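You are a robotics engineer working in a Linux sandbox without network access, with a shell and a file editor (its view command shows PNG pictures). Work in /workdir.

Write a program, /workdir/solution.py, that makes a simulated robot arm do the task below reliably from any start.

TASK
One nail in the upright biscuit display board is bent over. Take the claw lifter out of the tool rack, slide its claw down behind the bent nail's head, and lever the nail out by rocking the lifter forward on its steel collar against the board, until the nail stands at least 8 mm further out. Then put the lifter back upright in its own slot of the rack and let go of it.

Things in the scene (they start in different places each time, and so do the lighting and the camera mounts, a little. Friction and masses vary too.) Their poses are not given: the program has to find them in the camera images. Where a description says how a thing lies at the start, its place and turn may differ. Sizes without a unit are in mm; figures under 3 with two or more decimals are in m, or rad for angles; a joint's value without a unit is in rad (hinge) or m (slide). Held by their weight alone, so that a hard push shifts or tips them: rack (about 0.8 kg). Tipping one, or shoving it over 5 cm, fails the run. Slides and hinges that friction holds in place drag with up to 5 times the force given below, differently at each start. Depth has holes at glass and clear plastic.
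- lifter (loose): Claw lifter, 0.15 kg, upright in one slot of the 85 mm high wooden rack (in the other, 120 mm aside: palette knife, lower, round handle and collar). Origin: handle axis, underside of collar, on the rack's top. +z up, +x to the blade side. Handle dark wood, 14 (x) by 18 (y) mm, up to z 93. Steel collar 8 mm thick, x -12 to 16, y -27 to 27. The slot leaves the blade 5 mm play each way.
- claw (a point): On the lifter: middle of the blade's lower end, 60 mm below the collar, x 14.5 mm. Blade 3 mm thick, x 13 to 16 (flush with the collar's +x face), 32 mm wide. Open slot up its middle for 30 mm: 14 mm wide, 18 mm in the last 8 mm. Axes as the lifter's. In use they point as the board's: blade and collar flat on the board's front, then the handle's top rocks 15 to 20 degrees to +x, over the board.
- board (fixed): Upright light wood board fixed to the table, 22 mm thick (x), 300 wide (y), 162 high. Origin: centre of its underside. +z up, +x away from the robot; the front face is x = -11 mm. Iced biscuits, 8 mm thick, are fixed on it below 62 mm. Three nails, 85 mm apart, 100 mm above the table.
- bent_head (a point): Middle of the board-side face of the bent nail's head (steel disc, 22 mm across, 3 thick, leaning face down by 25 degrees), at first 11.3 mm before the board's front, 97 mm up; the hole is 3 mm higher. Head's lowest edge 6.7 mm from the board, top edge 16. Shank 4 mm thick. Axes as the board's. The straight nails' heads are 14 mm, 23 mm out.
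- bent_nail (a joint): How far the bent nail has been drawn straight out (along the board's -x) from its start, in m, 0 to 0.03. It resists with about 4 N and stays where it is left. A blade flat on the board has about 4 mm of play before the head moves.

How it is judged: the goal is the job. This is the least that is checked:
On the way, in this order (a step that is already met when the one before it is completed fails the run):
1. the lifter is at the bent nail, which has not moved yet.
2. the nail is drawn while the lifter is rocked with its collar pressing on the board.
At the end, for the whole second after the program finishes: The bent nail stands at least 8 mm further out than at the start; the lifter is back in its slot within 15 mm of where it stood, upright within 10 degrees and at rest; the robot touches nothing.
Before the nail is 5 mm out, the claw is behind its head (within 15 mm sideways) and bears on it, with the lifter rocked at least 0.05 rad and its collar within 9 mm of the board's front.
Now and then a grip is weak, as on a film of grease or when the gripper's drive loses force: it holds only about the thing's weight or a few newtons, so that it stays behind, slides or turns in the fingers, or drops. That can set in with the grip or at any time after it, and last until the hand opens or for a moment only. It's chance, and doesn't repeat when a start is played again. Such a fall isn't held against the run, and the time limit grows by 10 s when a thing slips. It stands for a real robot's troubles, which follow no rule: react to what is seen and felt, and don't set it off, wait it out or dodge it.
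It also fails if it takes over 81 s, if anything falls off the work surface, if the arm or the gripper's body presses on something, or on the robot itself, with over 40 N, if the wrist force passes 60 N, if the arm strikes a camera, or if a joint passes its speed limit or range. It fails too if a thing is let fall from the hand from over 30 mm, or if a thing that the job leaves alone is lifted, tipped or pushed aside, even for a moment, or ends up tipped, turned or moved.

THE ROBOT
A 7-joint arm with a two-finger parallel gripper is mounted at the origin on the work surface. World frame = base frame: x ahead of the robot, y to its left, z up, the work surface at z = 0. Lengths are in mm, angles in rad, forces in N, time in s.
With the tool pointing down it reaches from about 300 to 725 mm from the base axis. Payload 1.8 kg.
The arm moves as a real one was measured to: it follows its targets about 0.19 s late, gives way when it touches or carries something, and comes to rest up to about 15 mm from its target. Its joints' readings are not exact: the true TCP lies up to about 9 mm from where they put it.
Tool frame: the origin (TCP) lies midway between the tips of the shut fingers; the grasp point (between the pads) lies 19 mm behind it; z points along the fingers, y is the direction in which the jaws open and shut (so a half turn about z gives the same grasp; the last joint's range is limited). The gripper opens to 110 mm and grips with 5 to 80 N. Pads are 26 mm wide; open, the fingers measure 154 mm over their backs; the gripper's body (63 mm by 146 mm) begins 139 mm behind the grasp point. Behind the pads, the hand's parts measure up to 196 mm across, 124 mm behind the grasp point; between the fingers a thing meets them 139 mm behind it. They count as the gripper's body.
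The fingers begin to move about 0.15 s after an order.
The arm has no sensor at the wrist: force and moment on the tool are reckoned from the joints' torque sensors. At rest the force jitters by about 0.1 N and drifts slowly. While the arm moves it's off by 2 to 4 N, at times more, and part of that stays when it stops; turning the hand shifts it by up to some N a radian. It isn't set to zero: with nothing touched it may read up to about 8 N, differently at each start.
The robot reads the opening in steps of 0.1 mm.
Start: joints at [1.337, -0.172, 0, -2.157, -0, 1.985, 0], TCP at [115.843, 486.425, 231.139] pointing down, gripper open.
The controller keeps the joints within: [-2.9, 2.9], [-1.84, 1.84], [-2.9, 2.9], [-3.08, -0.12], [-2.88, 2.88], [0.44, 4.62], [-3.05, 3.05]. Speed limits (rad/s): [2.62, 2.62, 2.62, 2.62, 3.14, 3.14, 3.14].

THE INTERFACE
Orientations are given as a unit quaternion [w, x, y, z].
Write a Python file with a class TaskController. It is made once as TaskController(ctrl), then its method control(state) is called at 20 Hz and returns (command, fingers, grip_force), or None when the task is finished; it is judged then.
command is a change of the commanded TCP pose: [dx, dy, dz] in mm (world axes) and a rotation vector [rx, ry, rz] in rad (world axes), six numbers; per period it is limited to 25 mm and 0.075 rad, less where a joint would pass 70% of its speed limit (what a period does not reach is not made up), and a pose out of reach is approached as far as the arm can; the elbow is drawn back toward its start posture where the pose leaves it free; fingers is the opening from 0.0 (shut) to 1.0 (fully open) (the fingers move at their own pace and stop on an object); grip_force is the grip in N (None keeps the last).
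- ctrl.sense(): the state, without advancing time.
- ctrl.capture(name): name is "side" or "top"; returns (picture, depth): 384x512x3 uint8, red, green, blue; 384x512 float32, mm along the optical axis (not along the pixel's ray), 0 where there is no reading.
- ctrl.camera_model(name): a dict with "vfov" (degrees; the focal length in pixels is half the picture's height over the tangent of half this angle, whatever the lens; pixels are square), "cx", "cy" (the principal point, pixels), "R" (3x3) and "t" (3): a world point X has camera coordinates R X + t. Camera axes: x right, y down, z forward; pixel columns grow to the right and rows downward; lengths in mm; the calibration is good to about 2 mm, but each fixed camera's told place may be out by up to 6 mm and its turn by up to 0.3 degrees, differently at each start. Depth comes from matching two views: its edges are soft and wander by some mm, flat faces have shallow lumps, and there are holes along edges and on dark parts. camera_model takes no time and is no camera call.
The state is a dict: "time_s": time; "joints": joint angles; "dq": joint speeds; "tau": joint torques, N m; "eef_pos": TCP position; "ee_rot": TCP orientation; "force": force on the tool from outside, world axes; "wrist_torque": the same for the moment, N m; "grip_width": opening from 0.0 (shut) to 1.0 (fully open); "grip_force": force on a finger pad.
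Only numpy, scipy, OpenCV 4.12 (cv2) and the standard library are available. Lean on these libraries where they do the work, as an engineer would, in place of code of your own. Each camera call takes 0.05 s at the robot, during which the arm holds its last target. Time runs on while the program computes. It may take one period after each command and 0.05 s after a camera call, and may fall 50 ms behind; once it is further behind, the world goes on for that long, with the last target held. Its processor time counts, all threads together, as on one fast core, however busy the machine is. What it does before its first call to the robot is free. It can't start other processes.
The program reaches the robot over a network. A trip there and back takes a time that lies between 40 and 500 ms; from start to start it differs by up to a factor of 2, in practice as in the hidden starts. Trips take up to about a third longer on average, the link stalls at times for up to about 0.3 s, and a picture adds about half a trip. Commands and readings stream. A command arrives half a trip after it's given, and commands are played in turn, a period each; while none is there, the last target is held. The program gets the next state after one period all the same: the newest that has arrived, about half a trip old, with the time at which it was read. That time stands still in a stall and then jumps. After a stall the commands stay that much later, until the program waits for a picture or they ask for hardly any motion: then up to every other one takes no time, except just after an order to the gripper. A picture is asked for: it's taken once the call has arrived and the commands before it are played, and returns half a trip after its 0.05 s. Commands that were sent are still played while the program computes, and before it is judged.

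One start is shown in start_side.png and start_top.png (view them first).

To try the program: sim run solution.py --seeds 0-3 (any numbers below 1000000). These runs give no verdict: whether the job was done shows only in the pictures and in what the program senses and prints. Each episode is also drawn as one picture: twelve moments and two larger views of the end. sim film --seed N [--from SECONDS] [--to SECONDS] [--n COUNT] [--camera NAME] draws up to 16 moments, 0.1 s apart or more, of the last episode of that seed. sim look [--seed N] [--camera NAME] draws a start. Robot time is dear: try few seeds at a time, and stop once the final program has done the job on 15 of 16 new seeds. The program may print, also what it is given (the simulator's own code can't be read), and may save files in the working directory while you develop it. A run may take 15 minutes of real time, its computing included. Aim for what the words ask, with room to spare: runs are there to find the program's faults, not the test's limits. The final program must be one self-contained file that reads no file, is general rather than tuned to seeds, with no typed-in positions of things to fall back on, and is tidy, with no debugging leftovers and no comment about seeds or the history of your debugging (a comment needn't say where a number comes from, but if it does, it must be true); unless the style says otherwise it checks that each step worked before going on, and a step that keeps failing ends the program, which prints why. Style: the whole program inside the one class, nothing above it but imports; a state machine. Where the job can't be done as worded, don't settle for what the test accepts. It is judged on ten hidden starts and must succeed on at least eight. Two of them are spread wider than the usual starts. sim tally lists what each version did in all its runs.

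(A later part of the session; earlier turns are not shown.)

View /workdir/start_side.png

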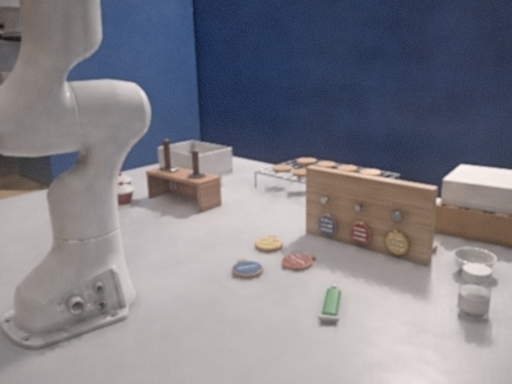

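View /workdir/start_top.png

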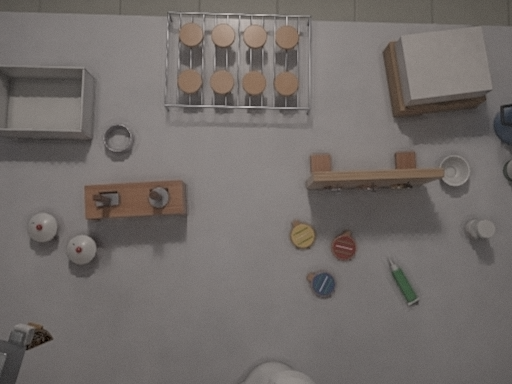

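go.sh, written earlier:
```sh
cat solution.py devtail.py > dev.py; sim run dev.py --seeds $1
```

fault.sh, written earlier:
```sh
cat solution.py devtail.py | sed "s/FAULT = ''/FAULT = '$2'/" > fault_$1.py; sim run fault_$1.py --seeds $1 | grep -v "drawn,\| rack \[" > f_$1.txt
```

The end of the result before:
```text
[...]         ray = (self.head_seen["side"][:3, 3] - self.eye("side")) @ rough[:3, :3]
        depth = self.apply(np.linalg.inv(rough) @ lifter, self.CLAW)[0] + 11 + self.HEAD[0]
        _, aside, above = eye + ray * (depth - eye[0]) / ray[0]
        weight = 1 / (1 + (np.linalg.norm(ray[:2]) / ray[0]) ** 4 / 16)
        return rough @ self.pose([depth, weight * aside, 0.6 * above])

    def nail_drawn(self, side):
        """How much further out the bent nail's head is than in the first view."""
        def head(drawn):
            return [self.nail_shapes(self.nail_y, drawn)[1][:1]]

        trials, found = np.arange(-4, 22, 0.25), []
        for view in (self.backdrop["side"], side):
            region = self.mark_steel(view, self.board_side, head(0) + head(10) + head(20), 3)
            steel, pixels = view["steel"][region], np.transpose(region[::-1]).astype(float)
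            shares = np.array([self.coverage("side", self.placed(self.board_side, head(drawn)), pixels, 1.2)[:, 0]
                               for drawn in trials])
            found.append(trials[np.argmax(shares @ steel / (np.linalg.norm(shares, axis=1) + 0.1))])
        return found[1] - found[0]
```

```bash
cd /workdir && sed -n 1,450p solution.py
```

```bash
cd /workdir && sed -n 451,900p solution.py
```

```bash
cd /workdir && cat devtail.py go.sh fault.sh ed.py; sim tally | tail -30
```

```text
import itertools

import cv2
import numpy as np
from scipy.optimize import least_squares
from scipy.spatial.transform import Rotation


class TaskController:
    """Levers the bent nail out with the claw lifter and puts the lifter back.

    A state machine: each state_* method is a generator that yields one command per period
    and returns the name of the next state. Poses are 4x4 matrices; lengths are in mm.
    """

    DT = 0.05
    MAX_TRIES = 4

    # Arm: link table (a, d, sine of the twist), stiffness and joint friction.
    LINKS = ((0, 333, 0), (0, 0, -1), (0, 316, 1), (82.5, 0, 1), (-82.5, 384, -1), (0, 0, 1), (88, 0, 1))
    FLANGE, TCP = 107.0, 348.3
    JOINT_STIFFNESS = np.array([40, 30, 50, 25, 35, 25, 10.0])
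    FLANGE_STIFFNESS = np.array([400, 400, 400, 15, 15, 15.0])
    FRICTION = np.array([0.32, 0.87, 0.33, 0.80, 0.77, 0.73, 0.30])
    LAG = 8                     # periods from a command to the reading that shows it
    OPENING = 110.0
    UP = np.array([0.0, 0.0, 1.0])
    HAND_DOWN = np.array([1, 1, 0]) * np.pi / np.sqrt(2)    # rotation vector: fingers down, jaws along x

    # Things, in their own frames.
    RACK_TOP, SLOT_X, SLOT_Y = 85.0, 1.0, 60.0
    NAIL_Y = (-85.0, 0.0, 85.0)
    HEAD = np.array([-22.3, 0.0, 97.0])
    CLAW = np.array([16.0, 0.0, -60.0])      # on the blade's board-side face
    PIVOT = np.array([16.0, 0.0, 8.0])       # the collar's edge that the lifter rocks on
    WEIGHT = 1.5

    # The job.
    GRIP_Z, GRIP_FORCE = 40.0, 70.0                   # the fingertips' height on the handle; N
    VIEW_Z, TRAVEL_Z, LOOK_Z = 240.0, 190.0, 121.0    # heights of the claw
    STRADDLE_Z, BACK_OFF = 72.0, 5.0                  # the claw with its slot's end on the shank; lift from there
    LEAN, ROCK = -0.025, 0.335                        # tilt when sliding and when levered
    SLIDE_PRESS, LEVER_PRESS = 4.5, 7.0               # N on the board
    SLIP = 10.0                                       # a shift in the fingers beyond the camera's errors
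    MOVED, ENOUGH = 4.0, 10.0                         # the draw to be seen after a full stroke, and without one
    LAST_ATTEMPT_S = 53.0                             # after that there is only time to put the lifter back
    NAIL_SEARCH = (0, -7, 7, -12, 12)
    SLOT_SEARCH = ((0, 0), (0, 0), (4, 0), (-4, 0), (0, 4), (0, -4))
    # Where to go when the grip's force gives out in a state.
    WAY_BACK = {"lift": "lower", "carry": "bring_back", "touch": "withdraw", "align": "withdraw",
                "insert": "withdraw", "lever": "withdraw"}

    def __init__(self, ctrl):
        self.ctrl = ctrl
        self.cams = {name: ctrl.camera_model(name) for name in ("side", "top")}
        self.reading = ctrl.sense()
        self.fresh = True
        self.sent = self.hand()
        self.path = [self.hand()] * (self.LAG + 1)
        self.integral = np.zeros(7)
        self.feedback = np.zeros(6)
        self.free_axis = None       # direction in which the position is left to a contact
        self.press = 0.0            # force along free_axis
        self.fingers = 1.0
        self.holding = False
        self.hold = np.zeros(3)     # how the lifter sits in the fingers, see hold_pose()
        self.grip_sound = True
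        self.white, self.backdrop, self.offset = {}, {}, {}
        self.shown_at = []
        self.slot_refined = False
        self.levered = self.nail_out = False
        self.failure = None
        self.tries = {}
        self.enter("survey")

    # ------------------------------------------------------------------ state machine

    def control(self, state):
        self.fresh = state["time_s"] > self.reading["time_s"]
        self.reading = state
        if self.holding:
            self.watch_grip()
        while self.state != "end":
            try:
                return next(self.steps), self.fingers, self.GRIP_FORCE
            except StopIteration as finished:
                self.enter(finished.value)
        self.say("stopped: " + self.failure if self.failure else "done: the nail is out and the lifter is back")
        return None

    def enter(self, state):
        self.state = state
        if state != "end":
            self.steps = getattr(self, "state_" + state)()

    def say(self, text):
        print("%5.1f s  %s" % (self.reading["time_s"], text))

    def retry(self, step, why, state, otherwise="end", limit=MAX_TRIES):
        """The state that deals with a failed step, or the way out if the step keeps failing."""
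        self.say(why)
        self.tries[step] = self.tries.get(step, 0) + 1
        if self.tries[step] < limit:
            return state
        self.failure = why
        return otherwise

    def watch_grip(self):
        if self.gap() < 6:
            self.holding = False
            self.enter(self.retry("drop", "the lifter has left the fingers", "let_go"))
        elif self.grip_sound and self.reading["grip_force"] < 0.3 * self.GRIP_FORCE:
            self.say("the grip has lost its force")
            self.grip_sound = False
            if self.state in self.WAY_BACK:
                self.enter(self.WAY_BACK[self.state])

    def worth_going_on(self):
        if not self.nail_out and not self.failure and self.reading["time_s"] > self.LAST_ATTEMPT_S:
            self.failure = "no time is left for another try at the nail"
        return not self.nail_out and not self.failure

    def state_survey(self):
        """Find the rack, the lifter, the board and the bent nail in each camera's own frame."""
        yield self.step()
        top, side = self.look("top", 2), self.look("side", 3)
        self.backdrop = {"top": top, "side": side}
        rack, board = self.find_wood(top, (65, 105), (77, 225)), self.find_wood(top, (135, 185), (22, 290))
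        if rack is None or board is None:
            return self.retry("survey", "cannot see the rack and the board", "survey")
        self.rack = self.fit_on_table(top, rack, [self.rack_shape()])[0]
        board = self.fit_on_table(top, board, [self.board_shape()])[0]
        self.slot_y = self.which_slot(top)
        self.board_seen = {"top": board,
                           "side": self.fit_across(side, "warm", board, [self.board_shape()], (3, 1.5, 0))[0]}
        self.nails = self.rank_nails(side)
        self.choose_nail()
        rack_side = self.find_handles(side, self.board_side @ np.linalg.inv(board) @ self.rack)
        self.in_rack = self.pose([self.SLOT_X, self.slot_y, self.RACK_TOP])
        self.slot_seen = {"top": self.rack @ self.in_rack, "side": rack_side @ self.in_rack}
        return "calibrate"

    def state_calibrate(self):
        """Show the shut fingers to both cameras near the rack, to tie the cameras to the arm."""
        self.fingers = 0.0
        self.shown_at.append(self.showing_pose())
        yield from self.move(self.shown_at[-1])
        yield from self.settle()
        for name in self.cams:
            offset = self.find_fingers(self.look(name))
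            if offset is None:
                return self.retry("calibrate", "cannot see the fingers in the %s camera" % name, "calibrate")
            self.offset[name] = offset
        self.slot = self.triangulate(self.slot_seen)
        misses = [self.across(name, seen[:3, 3]) @ (seen[:3, 3] - self.offset[name] - self.slot[:3, 3])
                  for name, seen in self.slot_seen.items()]
        if np.linalg.norm(misses) > 5.5:
            return self.retry("calibrate", "the two cameras disagree about the lifter's place", "calibrate")
        self.head = self.triangulate(self.head_seen)
        self.stands = self.slot
        return "grasp"

    def state_grasp(self):
        """Grip the handle from above, with the jaws across its thin side."""
        self.fingers, self.hold = 0.5, np.zeros(3)
        grip = self.hand_for(self.stands)
        yield from self.move(self.raised(grip, 80))
        yield from self.settle(4.0)
        if not (yield from self.feel(grip, 70)):
            return self.retry("grasp", "the fingers met something on the way to the handle", "let_go")
        yield from self.settle()
        yield from self.set_fingers(0.0)
        if not 9 < self.gap() < 17:
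            return self.retry("grasp", "the fingers did not close on the handle", "let_go")
        self.gripped_at = self.hand()
        self.holding = self.grip_sound = True
        return "lift"

    def state_lift(self):
        """Draw the lifter out of its slot and see how it sits in the fingers."""
        yield from self.move(self.raised(self.path[-1], 85), 70)
        yield from self.move(self.hand_for(self.rack_view()))
        yield from self.settle(3.0)
        if not self.inspect(self.look("side"), facing=True):
            return self.retry("grip", "the lifter did not come up cleanly", "seat", "seat")
        if not self.slot_refined and abs(self.hold[1]) < 6:
            shift = self.apply(self.gripped_at @ self.held(), self.CLAW) - self.apply(self.slot, self.CLAW)
            self.slot, self.slot_refined = self.pose(shift) @ self.slot, True
        return "carry"

    def state_lower(self):
        """Undo a lift that has gone wrong, straight down if the blade is still over its slot."""
        if self.path[-1][2, 3] > self.gripped_at[2, 3] + 50:
            yield from self.move(self.raised(self.gripped_at, 100))
            return self.retry("grip", "putting the lifter back to grip it afresh", "bring_back", "bring_back")
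        yield from self.feel(self.raised(self.gripped_at, -3), 45)
        return self.retry("grip", "gripping the lifter afresh", "let_go", "let_go")

    def state_carry(self):
        """Bring the claw before the board, above the bent nail."""
        yield from self.travel(self.at_nail(18, self.LOOK_Z + 8))
        yield from self.settle(3.0)
        return "touch" if self.inspect(self.look("side")) else "bring_back"

    def state_touch(self):
        """Find the board's front by laying the blade against it."""
        yield from self.move(self.hand_for(self.at_nail(12, self.LOOK_Z)))
        if (yield from self.feel(self.hand_for(self.at_nail(-25, self.LOOK_Z)), 20)):
            return self.retry("nail", "the blade did not meet the board", "withdraw", "withdraw")
        self.free_axis, self.press = self.head[:3, 0], self.SLIDE_PRESS
        self.stop_at_hand(self.free_axis)
        yield from self.pause(0.3)
        return "align"

    def state_align(self):
        """With the blade on the board, the side camera shows where the nail is from the claw."""
        side = self.look("side")
        if not self.inspect(side):
            return "withdraw"
        self.head = self.locate_head(side) @ self.pose([0, self.NAIL_SEARCH[self.tries.get("insert", 0)], 0])
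        yield from self.move(self.hand_for(self.at_nail(0, self.LOOK_Z)), 30)
        yield from self.settle(1.2, self.UP)
        return "insert"

    def state_insert(self):
        """Slide the claw down the board until the end of its slot rests on the nail's shank."""
        yield from self.feel(self.hand_for(self.at_nail(0, self.STRADDLE_Z - 20)), 30, 12)
        self.stop_at_hand(self.UP)
        if -8 < self.claw_from_head()[2] + self.HEAD[2] - self.STRADDLE_Z < 14:
            return "lever"
        yield from self.move(self.hand_for(self.at_nail(0, self.LOOK_Z)), 50)
        yield from self.settle(2.5)
        return self.retry("insert", "the claw did not straddle the nail", "align", "withdraw", len(self.NAIL_SEARCH))

    def state_lever(self):
        """Rock the lifter forward on its collar."""
        claw_z = self.claw_from_head()[2] + self.HEAD[2] + self.BACK_OFF
        angle = self.LEAN
        yield from self.move(self.hand_for(self.rocked_pose(claw_z, angle)), 10)
        self.press = self.LEVER_PRESS
        while self.tilt(self.hand()) < self.ROCK - 0.012:
            if angle > self.ROCK + 0.12:
                return self.retry("nail", "the lifter does not rock far enough", "withdraw", "withdraw")
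            angle += self.DT * (0.22 if angle < self.ROCK - 0.02 else 0.035)
            yield self.step(self.hand_for(self.rocked_pose(claw_z, angle)))
        yield from self.pause(0.3)
        self.levered = True
        return "withdraw"

    def state_withdraw(self):
        """Rock back, slide the claw up off the nail and measure how far the nail stands out."""
        if self.free_axis is not None:
            pivot = self.apply(np.linalg.inv(self.head) @ self.path[-1] @ self.held(), self.PIVOT)
            claw_z = pivot[2] + self.HEAD[2] - self.PIVOT[2] + self.CLAW[2]
            self.press = self.SLIDE_PRESS
            for angle in np.arange(self.tilt(self.path[-1]), 0, -0.3 * self.DT):
                yield self.step(self.hand_for(self.rocked_pose(claw_z, angle)))
            self.free_axis, self.press = None, 0.0
            yield from self.move(self.hand_for(self.at_nail(1.5, claw_z)))
            yield from self.move(self.hand_for(self.at_nail(1.5, self.LOOK_Z + 4)), 50)
        yield from self.move(self.hand_for(self.at_nail(14, self.LOOK_Z + 12)))
        yield from self.settle(3.0)
        side = self.look("side", 2)
        drawn = self.nail_drawn(side)
        self.say("the nail stands %.1f mm further out" % drawn)
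        sound = self.inspect(side)
        full_stroke, self.levered = self.levered and sound, False
        self.nail_out = drawn > (self.MOVED if full_stroke else self.ENOUGH)
        self.follow_rack(self.look("top"))
        if not (self.worth_going_on() and sound):
            return "bring_back"
        if full_stroke and self.nails:
            self.choose_nail()
            self.head = self.triangulate(self.head_seen)
            self.tries["insert"] = 0
        return self.retry("draw", "the nail is not far enough out", "touch", "bring_back")

    def state_bring_back(self):
        """Carry the lifter to the rack and see how it sits in the fingers."""
        yield from self.travel(self.rack_view())
        yield from self.settle(3.0)
        self.inspect(self.look("side"), facing=True)
        return "seat"

    def state_seat(self):
        """Lower the blade into its slot until the collar rests on the rack."""
        missed = self.tries.get("seat", 0)
        seated = self.hand_for(self.slot @ self.pose([*self.SLOT_SEARCH[missed], 0]))
        yield from self.move(self.raised(seated, 76))
        yield from self.settle(1.2, self.UP)
        yield from self.feel(self.raised(seated, -9), 45)
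        short = self.hand()[2, 3] - seated[2, 3]
        self.stop_at_hand(self.UP)
        if short > 9:
            yield from self.move(self.raised(seated, max(80, short + 15)), 70)
            again = "seat" if missed % 3 else "bring_back"
            return self.retry("seat", "the blade did not go into its slot", again, limit=len(self.SLOT_SEARCH))
        self.tries["seat"] = 0
        return "let_go"

    def state_let_go(self):
        """Open the hand and take it out of both cameras' way."""
        self.holding, self.free_axis, self.press = False, None, 0.0
        self.path = [self.hand()] * len(self.path)
        yield from self.set_fingers(0.5)
        yield from self.move(self.raised(self.path[-1], max(20, 225 - self.path[-1][2, 3])))
        aside = self.pose(rotvec=[0, 0, -0.65]) @ self.slot
        aside[:2, 3] *= 430 / np.linalg.norm(aside[:2, 3])
        aside[:3, :3] = self.slot[:3, :3]
        yield from self.move(self.raised(aside @ np.linalg.inv(self.hold_pose(np.zeros(3))), 120), 260)
        return "check_rack"

    def state_check_rack(self):
        """See that the lifter stands in its slot."""
        yield from self.pause(0.3)
        top = self.look("top")
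        self.follow_rack(top)
        stands = self.find_standing(top)
        if stands is None:
            return self.retry("find", "the lifter does not stand in its slot", "check_rack", limit=2)
        self.stands = stands
        return "grasp" if self.worth_going_on() else "end"

    # ------------------------------------------------------------------ poses of the job

    @staticmethod
    def pose(position=(0, 0, 0), rotvec=(0, 0, 0)):
        out = np.eye(4)
        out[:3, :3] = Rotation.from_rotvec(rotvec).as_matrix()
        out[:3, 3] = position
        return out

    @staticmethod
    def apply(pose, points):
        return np.asarray(points) @ pose[:3, :3].T + pose[:3, 3]

    @staticmethod
    def difference(to, start):
        """Shift and rotation vector, in world axes, that take one pose to another."""
        return np.r_[to[:3, 3] - start[:3, 3], Rotation.from_matrix(to[:3, :3] @ start[:3, :3].T).as_rotvec()]

    def displaced(self, pose, change):
        out = self.pose(pose[:3, 3] + change[:3], change[3:])
        out[:3, :3] = out[:3, :3] @ pose[:3, :3]
        return out

    def raised(self, pose, height):
        return self.pose([0, 0, height]) @ pose

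    def hand(self):
        turn = Rotation.from_quat(np.roll(self.reading["ee_rot"], -1))
        return self.pose(self.reading["eef_pos"], turn.as_rotvec())

    def gap(self):
        return self.reading["grip_width"] * self.OPENING

    def hold_pose(self, hold):
        """The lifter in the tool frame, slid across and along the fingers (mm) and turned (0.01 rad)."""
        between_pads = self.pose([0, 0, self.GRIP_Z], self.HAND_DOWN)
        return self.pose([hold[0], 0, hold[1]], [0, hold[2] / 100, 0]) @ between_pads

    def held(self):
        return self.hold_pose(self.hold)

    def hand_for(self, lifter):
        return lifter @ np.linalg.inv(self.held())

    def at_nail(self, standoff, claw_z):
        """The lifter with its claw in line with the nail, leaning back so that the claw touches first."""
        claw = [-11 - standoff - self.HEAD[0], 0, claw_z - self.HEAD[2]]
        return self.head @ self.pose(claw, [0, self.LEAN, 0]) @ self.pose(-self.CLAW)

    def rocked_pose(self, claw_z, angle):
        """The lifter turned about its claw while it leans back, and about its collar's edge beyond that."""
        point = self.PIVOT if angle > 0 else self.CLAW
        on_board = [-11 - self.HEAD[0], 0, claw_z - self.HEAD[2] + point[2] - self.CLAW[2]]
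        return self.head @ self.pose(on_board, [0, angle, 0]) @ self.pose(-point)

    def tilt(self, hand):
        """How far the lifter's top leans over the board with the hand in that pose."""
        up = (np.linalg.inv(self.head) @ hand @ self.held())[:3, 2]
        return np.arctan2(up[0], up[2])

    def claw_from_head(self):
        return self.apply(np.linalg.inv(self.head) @ self.hand() @ self.held(), self.CLAW)

    def clear_of_base(self, point):
        """Whether the side camera's line of sight to a point passes well beside the arm's shoulder."""
        eye = self.eye("side")
        ray = point[:2] - eye[:2]
        return abs(eye[0] * ray[1] - eye[1] * ray[0]) / np.linalg.norm(ray) > 180

    def rack_view(self):
        """The lifter high above its slot, in the side camera's sight and nearly facing it."""
        point = np.array([*self.slot[:2, 3], self.VIEW_Z - self.CLAW[2]])
        for _ in range(30):
            if not self.clear_of_base(point):
                point[1] -= 10
        ray = point - self.eye("side")
        return self.pose(point, [0, 0, np.arctan2(ray[1], ray[0]) - 0.3])

    def showing_pose(self):
        """A hand pose near the lifter in which both cameras see the fingertips against a plain ground."""
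        lifter = self.slot_seen["top"][:3, 3]
        clearance = {name: cv2.distanceTransform((cv2.blur(view["warm"], (5, 5)) < limit).astype("u1"), cv2.DIST_L2, 3)
                     for (name, view), limit in zip(self.backdrop.items(), (0.055, 0.09))}

        def drawback(point):
            cost = np.linalg.norm(point - lifter) + 500 * (not self.clear_of_base(point))
            cost += sum(500 for tried in self.shown_at if np.linalg.norm(point - tried[:3, 3]) < 70)
            cost += 500 * (not 380 < np.hypot(*point[:2]) < 620)
            for name in self.cams:
                u, v = np.clip(self.project(name, point), 0, [511, 383]).astype(int)
                cost += 25 * max(0, 26 - clearance[name][v, u])
            return cost

        shifts = range(-200, 201, 20)
        point = min((np.array([lifter[0] + x, lifter[1] + y, 235]) for x in shifts for y in shifts), key=drawback)
        ray = point - self.eye("top")
        tilt = 0.6 - np.arctan2(ray[1], -ray[2])
        return self.pose(point, [-tilt, 0, 0]) @ self.pose(rotvec=self.HAND_DOWN)

    # ------------------------------------------------------------------ motion

    def jacobian(self, length):
        """Jacobian (m, rad) of the point that far along the last joint's axis."""
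        frame, axes, origins = np.eye(4), [], []
        for (a, d, twist), angle in zip(self.LINKS, self.reading["joints"]):
            c, s, ct = np.cos(angle), np.sin(angle), 1 - abs(twist)
            frame = frame @ np.array([[c, -s, 0, a], [s * ct, c * ct, -twist, -twist * d],
                                      [s * twist, c * twist, ct, ct * d], [0, 0, 0, 1]])
            axes.append(frame[:3, 2])
            origins.append(frame[:3, 3])
        point = frame[:3, 3] + length * frame[:3, 2]
        return np.vstack([np.cross(axes, point - np.array(origins)).T / 1000, np.transpose(axes)])

    def error(self, wanted, ignore=None):
        """Pose error of the hand, without its parts along the contact's normal and along `ignore`."""
        error = self.difference(wanted, self.hand())
        if self.free_axis is not None:
            at_collar = error[:3] + np.cross(error[3:], self.collar_arm())
            error[:3] -= self.free_axis * (self.free_axis @ at_collar)
        if ignore is not None:
            error[:3] -= ignore * (ignore @ error[:3])
        return error

    def collar_arm(self):
        return self.hand()[:3, :3] @ self.apply(self.held(), self.PIVOT)

    def step(self, target=None, ignore=None):
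```

```text
        """The command that makes the soft, sticky arm follow the path to its next pose."""
        self.path = self.path[1:] + [self.path[-1] if target is None else target]
        metres = np.array([1e-3] * 3 + [1] * 3)
        jac, flange = self.jacobian(self.TCP), self.jacobian(self.FLANGE)
        inverse = np.linalg.pinv(jac) * metres
        stiffness = np.diag(self.JOINT_STIFFNESS) + flange.T @ (self.FLANGE_STIFFNESS[:, None] * flange)
        if self.fresh:
            speed = np.linalg.norm(self.path[-1][:3, 3] - self.path[0][:3, 3]) / (self.LAG * self.DT)
            trust = 1 / (1 + (speed / 40) ** 2)
            self.feedback = trust * self.error(self.path[0], ignore)
            self.integral += self.DT * np.clip(inverse @ self.feedback, -0.01 * trust, 0.01 * trust)
            self.integral = np.clip(self.integral, -0.07, 0.07)
        miss = inverse @ self.feedback
        rate = inverse @ self.difference(self.path[-1], self.path[-2]) / self.DT
        stuck = 1 / (1 + (self.reading["dq"] / 0.03) ** 2)
        torque = self.FRICTION * np.tanh(rate / 0.015 + stuck * miss / 0.0022)
        if self.holding:
            torque += jac[2] * self.WEIGHT
        if self.press:
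            force = self.press * self.free_axis
            torque += jac.T @ np.r_[force, np.cross(self.collar_arm() / 1000, force)]
        lead = jac @ (np.linalg.solve(stiffness, torque) + self.integral + 0.25 * miss) / metres
        command = self.difference(self.displaced(self.path[-1], lead), self.sent)
        command[:3] /= max(1, np.linalg.norm(command[:3]) / 22)
        command[3:] /= max(1, np.linalg.norm(command[3:]) / 0.06)
        self.sent = self.displaced(self.sent, command)
        return command

    def pause(self, seconds):
        for _ in range(round(seconds / self.DT)):
            yield self.step()

    def move(self, target, speed=220.0):
        """A smooth straight move at about that mean speed."""
        start = self.path[-1]
        change = self.difference(target, start)
        length, turn = np.linalg.norm(change[:3]), np.linalg.norm(change[3:])
        count = int(max(length / speed, np.sqrt(length / 160), turn / 0.7, np.sqrt(turn / 1.5)) / self.DT) + 1
        for part in np.arange(1, count + 1) / count:
            yield self.step(self.displaced(start, change * part * part * (3 - 2 * part)))

    def travel(self, lifter):
        """Carry the lifter to a pose by way of a height that clears the rack's tools and the board."""
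        for place in (self.path[-1] @ self.held(), lifter):
            rise = max(0, self.TRAVEL_Z - self.apply(place, self.CLAW)[2])
            yield from self.move(self.hand_for(self.raised(place, rise)))
        yield from self.move(self.hand_for(lifter))

    def settle(self, tolerance=1.5, ignore=None):
        """Wait, for two seconds at most, until the hand is still and at the end of its path."""
        good = 0
        for _ in range(40):
            yield self.step()
            error = self.error(self.path[-1], ignore)
            speed = np.linalg.norm(self.jacobian(self.TCP)[:3] @ self.reading["dq"]) * 1000
            near = np.linalg.norm(error[:3]) < tolerance and np.linalg.norm(error[3:]) < 0.008 * tolerance
            good = good + self.fresh if near and speed < 8 else 0
            if good >= 2:
                return

    def feel(self, target, speed, push=8.0):
        """Move straight toward a pose, never far ahead of the hand. False if something blocks it."""
        start = self.path[-1]
        change = self.difference(target, start)
        length = np.linalg.norm(change[:3]) + 1e-6
        axis = change[:3] / length
        done, trail = 0.0, []
        while True:
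            reached = (self.hand()[:3, 3] - start[:3, 3]) @ axis
            if done >= length and reached > length - 5:
                return True
            limit = min(length, reached + 0.4 * speed + push)
            if self.fresh:
                trail.append(reached)
            if done >= limit - 0.5 and len(trail) > 14 and reached - trail[-8] < 0.7:
                return False
            done = max(done, min(done + speed * self.DT, limit))
            yield self.step(self.displaced(start, change * done / length), axis)

    def set_fingers(self, opening):
        """Order an opening and wait until the fingers have stopped."""
        self.fingers, before, gaps = opening, self.gap(), []
        for count in range(50):
            yield self.step()
            if self.fresh:
                gaps.append(self.gap())
            if len(gaps) > 3 and np.ptp(gaps[-3:]) < 0.25 and (abs(gaps[-1] - before) > 3 or count > 20):
                return

    def stop_at_hand(self, axis):
        """Bring the path back along an axis to where the hand really is."""
        behind = axis * (axis @ (self.hand()[:3, 3] - self.path[-1][:3, 3]))
        self.path = [self.pose(behind) @ self.path[-1]] * len(self.path)

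    # ------------------------------------------------------------------ shapes (convex point sets)

    @staticmethod
    def box(xs, ys, zs):
        return np.array(list(itertools.product(xs, ys, zs)), float)

    @staticmethod
    def rod(radius, zs):
        turns = np.arange(12) * np.pi / 6
        return np.array([[radius * np.cos(a), radius * np.sin(a), z] for a in turns for z in zs])

    def rack_shape(self):
        """Top, back and the two ends."""
        xs, ys = (-38.5, 38.5), (-112.5, 112.5)
        return [self.box(xs, ys, (77, 85)), self.box((30.5, 38.5), ys, (0, 85)),
                self.box(xs, (-112.5, -104.5), (0, 85)), self.box(xs, (104.5, 112.5), (0, 85))]

    def board_shape(self):
        return [self.box((-11, 11), (-150, 150), (0, 162))]

    def lifter_shape(self):
        """Groups of one colour each: blade, collar, handle."""
        blade = [self.box((13, 16), (-16, 16), (-30, 0))]
        blade += [self.box((13, 16), (7.5 * side, 16 * side), (-60, -30)) for side in (-1, 1)]
        return [blade, [self.box((-12, 16), (-27, 27), (0, 8))], [self.box((-7, 7), (-9, 9), (8, 93))]]

    def stocked_rack(self, slot_y):
        """Groups: the rack's walls, its top, the two tools' collars and their handles."""
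        lifter, knife = ([self.SLOT_X, y, self.RACK_TOP] for y in (slot_y, -slot_y))
        _, (collar,), (handle,) = self.lifter_shape()
        return [self.rack_shape()[1:], self.rack_shape()[:1], [collar + lifter, self.rod(24, (0, 8)) + knife],
                [handle + lifter, self.rod(9, (8, 75)) + knife]]

    def nail_shapes(self, bent_y, drawn=0.0):
        """Groups: the shanks and the heads, the bent nail's first, in the board's frame."""
        bent = self.pose(self.HEAD + [-drawn, bent_y, 0], [0, -np.radians(115), 0])
        shanks = [self.box((-21 - drawn, -11), (bent_y - 1.5, bent_y + 1.5), (98, 101))]
        heads = [self.apply(bent, self.rod(11, (0, 3)))]
        for y in self.NAIL_Y:
            if y != bent_y:
                straight = self.pose([-34, y, 100], [0, -np.pi / 2, 0])
                shanks.append(self.apply(straight, self.rod(1.7, (-23, 0))))
                heads.append(self.apply(straight, self.rod(7, (0, 3))))
        return [shanks, heads]

    def finger_shapes(self):
        profile = ((0, 0.5), (35, 17), (70, 30.5), (115, 37))
        return [np.array([[x, side * (self.gap() / 2 + y), -back] for back, thick in profile
                          for x in (-13, 13) for y in (0, thick)]) for side in (-1, 1)]

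    def placed(self, pose, groups):
        return [[self.apply(pose, shape) for shape in group] for group in groups]

    # ------------------------------------------------------------------ cameras

    def focal(self, name):
        return 192 / np.tan(np.radians(self.cams[name]["vfov"] / 2))

    def eye(self, name):
        return -self.cams[name]["R"].T @ self.cams[name]["t"]

    def project(self, name, points):
        cam = self.cams[name]
        seen = points @ cam["R"].T + cam["t"]
        return seen[..., :2] / seen[..., 2:] * self.focal(name) + [cam["cx"], cam["cy"]]

    def cloud(self, name, depth):
        cam, focal = self.cams[name], self.focal(name)
        v, u = np.indices(depth.shape)
        seen = np.dstack([(u - cam["cx"]) / focal * depth, (v - cam["cy"]) / focal * depth, depth])
        return (seen - cam["t"]) @ cam["R"]

    def across(self, name, point):
        """Two unit vectors square to a camera's line of sight to a point."""
        ray = point - self.eye(name)
        right = np.cross(self.cams[name]["R"][1], ray)
        down = np.cross(ray, right)
        return np.array([right / np.linalg.norm(right), down / np.linalg.norm(down)])

    def triangulate(self, seen):
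        """A pose in the arm's frame from where the two cameras put it."""
        rows = {name: self.across(name, pose[:3, 3]) for name, pose in seen.items()}
        values = [rows[name] @ (pose[:3, 3] - self.offset[name]) for name, pose in seen.items()]
        out = seen["top"].copy()
        out[:3, 3] = np.linalg.lstsq(np.vstack(list(rows.values())), np.concatenate(values), rcond=None)[0]
        return out

    def look(self, name, count=1):
        """A view: depth, and colour features measured against the table's grey."""
        shots = [self.ctrl.capture(name) for _ in range(count)]
        self.reading = self.ctrl.sense()
        colour, depth = np.mean([shot[0] for shot in shots], 0, dtype="f4"), shots[0][1]
        if name not in self.white:
            points = self.cloud(name, depth)
            table = (depth > 0) & (abs(points[..., 2]) < 25) & (np.hypot(points[..., 0], points[..., 1]) < 750)
            self.white[name] = np.median(colour[table], 0)
        colour /= self.white[name]
        red, green, blue = cv2.split(colour)
        view = {"name": name, "depth": depth, "colour": colour,
                "warm": np.clip((red - blue) / (red + green + blue + 0.15), 0, 1),    # wood, however lit
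                "cool": 0.3 * (blue - 0.45 * red)}                                    # nil on fingers and handles
        if name in self.backdrop:
            self.compare(view, self.backdrop[name])
        return view

    @staticmethod
    def compare(view, first):
        """Add how much of each pixel is taken by a finger ("orange") or by anything not in the first view ("new").

        On wood, "new" is a loss of colour, which shadows do not cause. Elsewhere it is any change.
        """
        gain = np.median(view["colour"][::8, ::8] / (first["colour"][::8, ::8] + 0.01), (0, 1)).astype("f4")
        change = cv2.GaussianBlur(view["colour"] / gain - first["colour"], (0, 0), 0.6)
        change = np.hypot(change.mean(2), 1.3 * (change[..., 0] - change[..., 2]))
        changed = change / np.clip(cv2.dilate(change, np.ones((5, 5))), 0.12, 0.45)
        wood, now = (cv2.GaussianBlur(v["warm"], (0, 0), 0.6) for v in (first, view))
        greyed = 1.3 * (wood - now) / np.maximum(wood, 0.05)
        view["new"] = 0.15 * np.clip(np.where(wood > 0.075, greyed, changed), 0, 1)
        ground = gain.mean() * np.maximum(cv2.GaussianBlur(first["cool"], (0, 0), 0.8), 0.02)
        view["orange"] = 0.15 * np.clip(1 - view["cool"] / ground, 0, 1)

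    def coverage(self, name, groups, pixels, blur):
        """The share of each pixel taken by each group (later ones in front) and by the ground."""
        shares, rest = [], np.ones(len(pixels))
        for group in reversed(groups):
            share = 0
            for shape in group:
                points = self.project(name, shape)
                hull = points[cv2.convexHull(points.astype("f4"), returnPoints=False)[:, 0]]
                edges = np.roll(hull, -1, 0) - hull
                normals = edges[:, ::-1] * [1, -1] / (np.linalg.norm(edges, axis=1)[:, None] + 1e-9)
                outside = normals @ pixels.T - (normals * hull).sum(1)[:, None]
                share = share + 0.5 - 0.5 * np.tanh(outside.max(0) / (1.2 * blur))
            share = np.minimum(share, 1) * rest
            shares.append(share)
            rest = rest - share
        return np.transpose(shares[::-1] + [rest])

    def region(self, view, groups, margin):
        """The pixels on or near the shapes, less those where something much nearer hides them."""
        mask = np.zeros(view["depth"].shape, "u1")
        for shape in itertools.chain(*groups):
            cv2.fillConvexPoly(mask, cv2.convexHull(self.project(view["name"], shape).round().astype("i4")), 1)
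        mask = cv2.dilate(mask, cv2.getStructuringElement(cv2.MORPH_ELLIPSE, (2 * margin + 1,) * 2))
        cam = self.cams[view["name"]]
        nearest = min((shape @ cam["R"][2]).min() for shape in itertools.chain(*groups)) + cam["t"][2]
        hidden = ((view["depth"] > 0) & (view["depth"] < nearest - 120)).astype("u1")
        return np.nonzero(mask > cv2.dilate(hidden, np.ones((9, 9))))

    def mismatch(self, view, feature, region, blur):
        """A function from shapes to their difference from the view, with each group's shade fitted."""
        image = cv2.GaussianBlur(view[feature], (0, 0), blur) if blur else view[feature]
        values, pixels = image[region], np.transpose(region[::-1]).astype(float)

        def residuals(groups):
            shares = self.coverage(view["name"], groups, pixels, np.hypot(blur, 1.0))
            normal = shares.T @ shares + 1e-3 * np.eye(shares.shape[1])
            return values - shares @ np.linalg.solve(normal, shares.T @ values)

        return residuals

    def fit(self, view, feature, build, start, blurs, region=None):
        """Adjust the parameters of build() until its shapes match the view; also the share left unexplained."""
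        for blur in blurs:
            pixels = region or self.region(view, build(start), int(4 + 2 * blur))
            if len(pixels[0]) < 30:
                return np.array(start), 1.0
            residuals = self.mismatch(view, feature, pixels, blur)
            result = least_squares(lambda x: residuals(build(x)), start, loss="soft_l1", f_scale=0.03,
                                   x_scale="jac", max_nfev=15, ftol=1e-4)
            start = result.x
        return start, np.sum(result.fun ** 2) / (np.sum(residuals([]) ** 2) + 1e-9)

    def fit_on_table(self, view, guess, groups, region=None):
        def where(x):
            return guess @ self.pose([x[0], x[1], 0], [0, 0, x[2] / 100])

        x, left = self.fit(view, "warm", lambda x: self.placed(where(x), groups), np.zeros(3), (2, 0), region)
        return where(x), left

    def fit_across(self, view, feature, guess, groups, blurs, region=None):
        """Slide a pose across the line of sight until its shapes match the view."""
        axes = self.across(view["name"], guess[:3, 3])
        x, left = self.fit(view, feature, lambda x: self.placed(self.pose(x @ axes) @ guess, groups),
                           np.zeros(2), blurs, region)
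        return self.pose(x @ axes) @ guess, left

    # ------------------------------------------------------------------ finding things

    def find_wood(self, top, heights, size):
        """Rough pose of the wooden top face of that height and size, its x pointing away from the robot."""
        points, valid = self.cloud("top", top["depth"]), top["depth"] > 0
        height = points[..., 2] - np.median(points[..., 2][valid & (abs(points[..., 2]) < 25)])
        mask = valid & (top["warm"] > 0.05) & (height > heights[0]) & (height < heights[1])
        count, labels = cv2.connectedComponents(cv2.morphologyEx(mask.astype("u1"), cv2.MORPH_CLOSE, np.ones((5, 5))))
        best, least = None, 70
        for label in range(1, count):
            patch = points[mask & (labels == label)][:, :2]
            if len(patch) > 150:
                spread, axes = np.linalg.eigh(np.cov(patch.T))
                miss = np.abs(np.sqrt(12 * spread) - size).sum()
                if miss < least:
                    best, least = self.pose([*patch.mean(0), 0], [0, 0, np.arctan(axes[1, 0] / axes[0, 0])]), miss
        return best

    def which_slot(self, top):
        """The lifter's slot: the one with the oblong collar, where the knife's is round."""
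        def tools(slot_y):
            return self.placed(self.rack, self.stocked_rack(slot_y)[1:])

        residuals = self.mismatch(top, "warm", self.region(top, tools(self.SLOT_Y), 0), 0)
        return min((-self.SLOT_Y, self.SLOT_Y), key=lambda y: np.sum(residuals(tools(y)) ** 2))

    def mark_steel(self, side, board, groups, margin):
        """Add the feature "steel" (unlike the wood around) to a view; return the board's pixels near the shapes."""
        face = np.zeros(side["depth"].shape, "u1")
        corners = self.project("side", self.apply(board, self.box((-11,), (-150, 150), (66, 162))))
        cv2.fillConvexPoly(face, cv2.convexHull(corners.round().astype("i4")), 1)
        face = cv2.erode(face, np.ones((7, 7)))

        def against_wood(image):
            image = image / image[face > 0].mean()
            spread = cv2.GaussianBlur(image * face, (0, 0), 5) / (cv2.GaussianBlur(face.astype("f4"), (0, 0), 5) + 1e-6)
            wood = cv2.medianBlur((100 * np.where(face, image, spread)).clip(1, 255).astype("u1"), 17)
            return 100 * image / wood - 1

        greyer = np.clip(-cv2.GaussianBlur(against_wood(side["warm"]), (0, 0), 0.5), 0, 1)
        shade = np.clip(against_wood(side["colour"].mean(2)), -0.4, 0.4)
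        side["steel"] = 0.15 * np.hypot(greyer, 1.3 * shade)
        rows, columns = self.region(side, self.placed(board, groups), margin)
        on_face = face[rows, columns] > 0
        return rows[on_face], columns[on_face]

    def rank_nails(self, side):
        """Each nail's place along the board, the likeliest to be bent first, with the board's pose if it is."""
        board = self.board_seen["side"]
        region = self.mark_steel(side, board, sum((self.nail_shapes(y) for y in self.NAIL_Y), []), 4)
        fits = {y: self.fit_across(side, "steel", board, self.nail_shapes(y), (1.5, 0.7), region) for y in self.NAIL_Y}
        return [(y, fits[y][0]) for y in sorted(fits, key=lambda y: fits[y][1])]

    def choose_nail(self):
        """Take the next nail of the ranking as the bent one."""
        self.nail_y, self.board_side = self.nails.pop(0)
        at_head = self.pose(self.HEAD + [0, self.nail_y, 0])
        self.head_seen = {"top": self.board_seen["top"] @ at_head,
                          "side": (self.board_seen["side"] + self.board_side) / 2 @ at_head}

    def find_handles(self, side, rack):
        """The rack's pose as the side camera has it: the guess, slid sideways onto the two dark handles."""
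        handles = self.stocked_rack(self.slot_y)[-1]
        middles = [shape.clip([-np.inf, -np.inf, 125], [np.inf, np.inf, 150]) for shape in handles]
        right = self.across("side", rack[:3, 3])[0]
        region = self.region(side, self.placed(rack, [middles]), 6)
        x, _ = self.fit(side, "cool", lambda x: self.placed(self.pose(x * right) @ rack, [handles]), [0.0], (2, 0), region)
        return self.pose(x * right) @ rack

    def follow_rack(self, top):
        """Move the slot along with the rack if that has been pushed."""
        rack, left = self.fit_on_table(top, self.rack, [self.rack_shape()])
        before, now = (pose @ self.in_rack for pose in (self.rack, rack))
        change = self.difference(now, before)
        self.say("rack %s %.2f" % (change.round(2), left))
        if left < 0.6 and np.linalg.norm(change[:3]) > 2.5:
            self.rack, self.slot = rack, self.displaced(self.slot, change)

    def find_standing(self, top):
        """The lifter's pose in the arm's frame if its collar lies on the rack at its slot, or None."""
        slot, (_, collar, handle) = self.rack @ self.in_rack, self.lifter_shape()
        region = self.region(top, self.placed(slot, [collar]), 5)
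        seen, left = self.fit_on_table(top, slot, [collar, handle], region)
        on_collar = top["warm"][self.region(top, self.placed(seen, [collar]), 0)]
        steel = np.mean(on_collar < 0.65 * np.percentile(top["warm"][region], 70)) if len(on_collar) else 0
        change = self.difference(seen, slot)
        self.say("standing %s %.2f %.2f" % (change.round(2), left, steel))
        if left < 0.7 and steel > 0.45 and np.linalg.norm(change[:3]) < 10:
            return self.displaced(self.slot, change)
        return None

    def find_fingers(self, view):
        """The shift from where the arm puts its shut fingers to where a camera sees them, or None."""
        hand, fingers = self.hand(), [self.finger_shapes()]
        feature, length = ("orange", 130) if view["name"] == "side" else ("warm", 35)
        view["warm"] = np.minimum(view["warm"], 0.15)
        tips = [[np.maximum(shape, [-np.inf, -length / 2, -length]).clip(None, length / 2) for shape in fingers[0]]]
        seen = hand
        for blur in (3, 1.5, 0):
            region = self.region(view, self.placed(seen, tips), int(5 + 1.5 * blur))
            seen, left = self.fit_across(view, feature, seen, fingers, (blur,), region)
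        offset = seen[:3, 3] - hand[:3, 3]
        return offset if left < 0.6 and np.linalg.norm(offset) < 30 else None

    def find_hold(self, side):
        """How the lifter sits between the pads, or None if the side camera does not show it there."""
        hand = self.pose(self.offset["side"]) @ self.hand()
        fingers, lifter = self.placed(hand, [self.finger_shapes()]), self.lifter_shape()

        def build(hold):
            return self.placed(hand @ self.hold_pose(hold), lifter) + fingers

        # Search every turn and slide by correlation, then refine the best.
        centre = self.project("side", hand[:3, 3]).round().astype(int)
        v, u = np.mgrid[-25:50, -50:51]
        window = np.c_[u.ravel(), v.ravel()] + centre.astype(float)
        evidence = cv2.getRectSubPix(side["new"], (161, 135), (float(centre[0]), centre[1] + 12.0))
        v, u = np.mgrid[-55:80, -80:81]
        evidence *= self.coverage("side", fingers, np.c_[u.ravel(), v.ravel()] + centre, 1.0)[:, 1].reshape(u.shape)
        evidence -= cv2.GaussianBlur(evidence, (0, 0), 4)
        slides = np.array(list(itertools.product(range(-12, 13, 2), range(-30, 51, 2))))
        shifts = self.project("side", self.apply(hand, np.insert(slides, 1, 0, 1))) - self.project("side", hand[:3, 3])
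        columns, rows = np.clip(shifts.round().astype(int) + 30, 0, 60).T
        best = (-np.inf, None)
        for turn in range(-80, 81, 8):
            shape = 1 - self.coverage("side", build([0, 0, turn])[:3], window, 0.7)[:, -1].reshape(75, 101)
            scores = cv2.matchTemplate(evidence, shape.astype("f4"), cv2.TM_CCORR)[rows, columns]
            if scores.max() > best[0]:
                best = (scores.max(), [*slides[scores.argmax()], turn])

        def refine(guess):
            shown = [[self.box((-7, 7), (-9, 9), (8, max(10, self.GRIP_Z + guess[1] - 10)))]] + lifter[:2]
            region = self.region(side, self.placed(hand @ self.hold_pose(guess), shown), 4)
            return self.fit(side, "new", build, np.array(guess, float), (1, 0), region)

        as_before, anew = refine(self.hold), refine(best[1])
        hold, left = anew if anew[1] < as_before[1] - 0.08 else as_before
        self.say("hold %s %.2f (%.2f %.2f)" % (hold.round(1), left, as_before[1], anew[1]))
        return hold if left < 0.65 else None

    def inspect(self, side, facing=False):
        """Whether the grip is still to be trusted. A slip, or a view of the blade's face, updates the hold."""
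        hold = self.find_hold(side)
        if hold is None:
            self.say("cannot make out the lifter in the fingers")
            return False
        ends = [self.apply(self.hand() @ self.hold_pose(h), [self.PIVOT, self.CLAW]) for h in (hold, self.hold)]
        moved = np.linalg.norm((ends[0] - ends[1]) @ self.across("side", ends[0][0]).T, axis=1).max()
        if self.grip_sound and moved > self.SLIP:
            self.say("the lifter has slipped %.0f mm in the fingers" % moved)
            self.grip_sound = False
        if facing or moved > self.SLIP:
            self.hold = hold
        return self.grip_sound

    def locate_head(self, side):
        """The head's pose, with the claw on the board and in the side camera's view.

        The touch gives the head's plane, and the line of sight, taken relative to the lifter, the place
        in it. The more that line grazes the board, the more the two cameras' joint estimate counts instead.
        """
        rough, lifter, shape = self.triangulate(self.head_seen), self.hand() @ self.held(), self.lifter_shape()
        guess = self.pose(self.offset["side"]) @ lifter
        region = self.region(side, self.placed(guess, shape[:2]), 5)
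        seen = self.fit_across(side, "new", guess, shape, (1, 0), region)[0]
        eye = self.apply(np.linalg.inv(rough), self.eye("side") - (seen - lifter)[:3, 3])
        ray = (self.head_seen["side"][:3, 3] - self.eye("side")) @ rough[:3, :3]
        depth = self.apply(np.linalg.inv(rough) @ lifter, self.CLAW)[0] + 11 + self.HEAD[0]
        _, aside, above = eye + ray * (depth - eye[0]) / ray[0]
```

```text


import pickle as _pk, os as _os
_Base = TaskController
class _Rec:
    def __init__(s, c, o): s.c=c; s.o=o; s.shots=[]
    def capture(s, n):
        r=s.c.capture(n)
        s.shots.append(dict(name=n,rgb=r[0],depth=r[1],st=s.c.sense(),state=getattr(s.o,'state',''),attrs={k:(v.copy() if hasattr(v,'copy') else v) for k,v in vars(s.o).items() if k in ('offset','head','slot','rack','slot_y','nail_y','hold')}))
        return r
    def sense(s): return s.c.sense()
    def camera_model(s,n): return s.c.camera_model(n)
class TaskController(_Base):
    def __init__(s, ctrl):
        s._log=[]; s._rec=_Rec(ctrl,s); s._ev=[]
        super().__init__(s._rec)
        s._id='%04d'%(abs(s.cams['top']['t'][0]*1e3)%10000); print('id',s._id)
    def enter(s,st):
        if st=='withdraw': print('   tilt %.3f claw %s'%(s.tilt(s.hand()),s.claw_from_head().round(1)))
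        if st=='lever': print('   inserted',s.claw_from_head().round(1))
        if st=='let_go': print('   seated',(np.linalg.inv(s.slot)@s.hand()@s.held())[:3,3].round(1))
        s._ev.append('%s@%.1f'%(st,s.reading['time_s'])); super().enter(st)
    def _dump(s):
        _pk.dump(dict(log=s._log,shots=s._rec.shots,cams=s.cams),open('/workdir/data/r%s.pk'%s._id,'wb'))
    def control(s, st):
        try: r=super().control(st)
        except Exception:
            s._dump(); print(' '.join(s._ev)); raise
        s._log.append((st,s.path[-1],s.sent,s.state,s.path[0]))
        if r is None or (st['time_s']>79 and len(s._log)%40==0): s._dump(); print(' '.join(s._ev))
        return r
    PROBE = False
    def state_lever(s):
        if s.PROBE:
            z=s.claw_from_head()[2]+97+4; ys=[]
            yield from s.move(s.hand_for(s.at_nail(0,z)),10)
            for sg in (1,-1):
                yield from s.feel(s.hand_for(s.at_nail(0,z)@s.pose([0,sg*30,0])),15,12)
                ys.append(s.claw_from_head()[1]); s.stop_at_hand(s.head[:3,1])
            e=s.apply(np.linalg.inv(s.head),s.eye('side'))
            print('   PROBE',np.round(ys,1),'true nail y %.1f'%np.mean(ys),'angle %d'%np.degrees(np.arctan2(-e[1],-e[0])))
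            yield from s.move(s.hand_for(s.at_nail(0,z-4)),15); yield from s.settle()
        return (yield from super().state_lever())
    GAUGE = False
    def gauge(s):
        yield from s.move(s.hand_for(s.at_nail(50,133))); yield from s.move(s.hand_for(s.at_nail(50,70))); yield from s.settle()
        yield from s.feel(s.hand_for(s.at_nail(-20,70)),20)
        x=s.apply(np.linalg.inv(s.head)@s.hand()@s.held(),[16,0,-23])[0]; s.stop_at_hand(s.head[:3,0])
        yield from s.move(s.hand_for(s.at_nail(50,70))); yield from s.move(s.hand_for(s.at_nail(50,133))); yield from s.move(s.hand_for(s.at_nail(14,133)))
        return x
    def state_touch(s):
        if s.GAUGE: s._h=s.head.copy(); s._x0=yield from s.gauge()
        return (yield from super().state_touch())
    def state_bring_back(s):
        if s.GAUGE:
            s.head=s._h; x=yield from s.gauge(); print('   GAUGE drawn by touch %.1f'%(s._x0-x))
        return (yield from super().state_bring_back())
    FAULT = ''
    _on = False; _done = False; _n = 0
    def _fault(s, st):
        st=dict(st)
        if s.FAULT=='stay' and s._on and st['grip_width']*110>6: st['grip_force']=70.
        r=s._control(st)
        if r is None or not s.FAULT: return r
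        c,f,g=r; kind,where,n=(s.FAULT.split(':')+['lift','0'])[:3]
        if not s._done and s.state==where:
            s._n+=1
            if s._n>int(n): s._on=s._done=True; s._k=0; print('   FAULT',st['time_s'])
        if s._on:
            s._k+=1
            if f>0: s._on=False
            elif kind=='stay': f=.145 if s._k<24 else 0
            elif kind=='slide': f=.135 if s._k<=1 else 0
            elif kind=='weak': g=5.
        return c,f,g
    _control=control
    control=_fault
cat solution.py devtail.py > dev.py; sim run dev.py --seeds $1
cat solution.py devtail.py | sed "s/FAULT = ''/FAULT = '$2'/" > fault_$1.py; sim run fault_$1.py --seeds $1 | grep -v "drawn,\| rack \[" > f_$1.txt
s=open('solution.py').read()
def R(a,b):
    global s
    assert s.count(a)==1,(s.count(a),a)
    s=s.replace(a,b)
def cut(a,b,new):
    global s
    i=s.index(a);j=s.index(b,i);s=s[:i]+new+s[j:]
def save(): open('solution.py','w').write(s)
versions 1-3: 10 runs
version 4, dev.py: 6 runs, on seeds 1-6; peak wrist force 10 N, highest fall 0 mm, largest shift of a thing to be left alone 4 mm
version 5, dev.py: 4 runs, on seeds 3,5-7; peak wrist force 8 N, highest fall 0 mm, largest shift of a thing to be left alone 5 mm
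version 6, dev.py: 8 runs, on seeds 7-14; peak wrist force 40 N, highest fall 0 mm, largest shift of a thing to be left alone 6 mm
version 7, grab.py: 32 runs, on seeds 100-131; peak wrist force 0 N, highest fall 0 mm, largest shift of a thing to be left alone 0 mm
version 8, dev.py: 8 runs, on seeds 8,11-12,14,101,118,123,131; peak wrist force 17 N, highest fall 0 mm, largest shift of a thing to be left alone 4 mm
version 9, dev.py: 8 runs, on seeds 11,131,200-205; peak wrist force 16 N, highest fall 0 mm, largest shift of a thing to be left alone 5 mm
version 10, dev.py: 3 runs, on seeds 11,131,201; peak wrist force 14 N, highest fall 0 mm, largest shift of a thing to be left alone 5 mm
version 11, fault_300.py: 1 runs, on seeds 300; peak wrist force 15 N, highest fall 0 mm, largest shift of a thing to be left alone 85 mm
version 12, fault_301.py: 1 runs, on seeds 301; peak wrist force 10 N, highest fall 0 mm, largest shift of a thing to be left alone 4 mm
version 13, fault_302.py: 1 runs, on seeds 302; peak wrist force 13 N, highest fall 0 mm, largest shift of a thing to be left alone 4 mm
version 14, fault_303.py: 1 runs, on seeds 303; peak wrist force 13 N, highest fall 0 mm, largest shift of a thing to be left alone 1 mm
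version 15, dev.py: 3 runs, on seeds 14,301-302; peak wrist force 13 N, highest fall 0 mm, largest shift of a thing to be left alone 4 mm
The program as it stands hasn't run.
```

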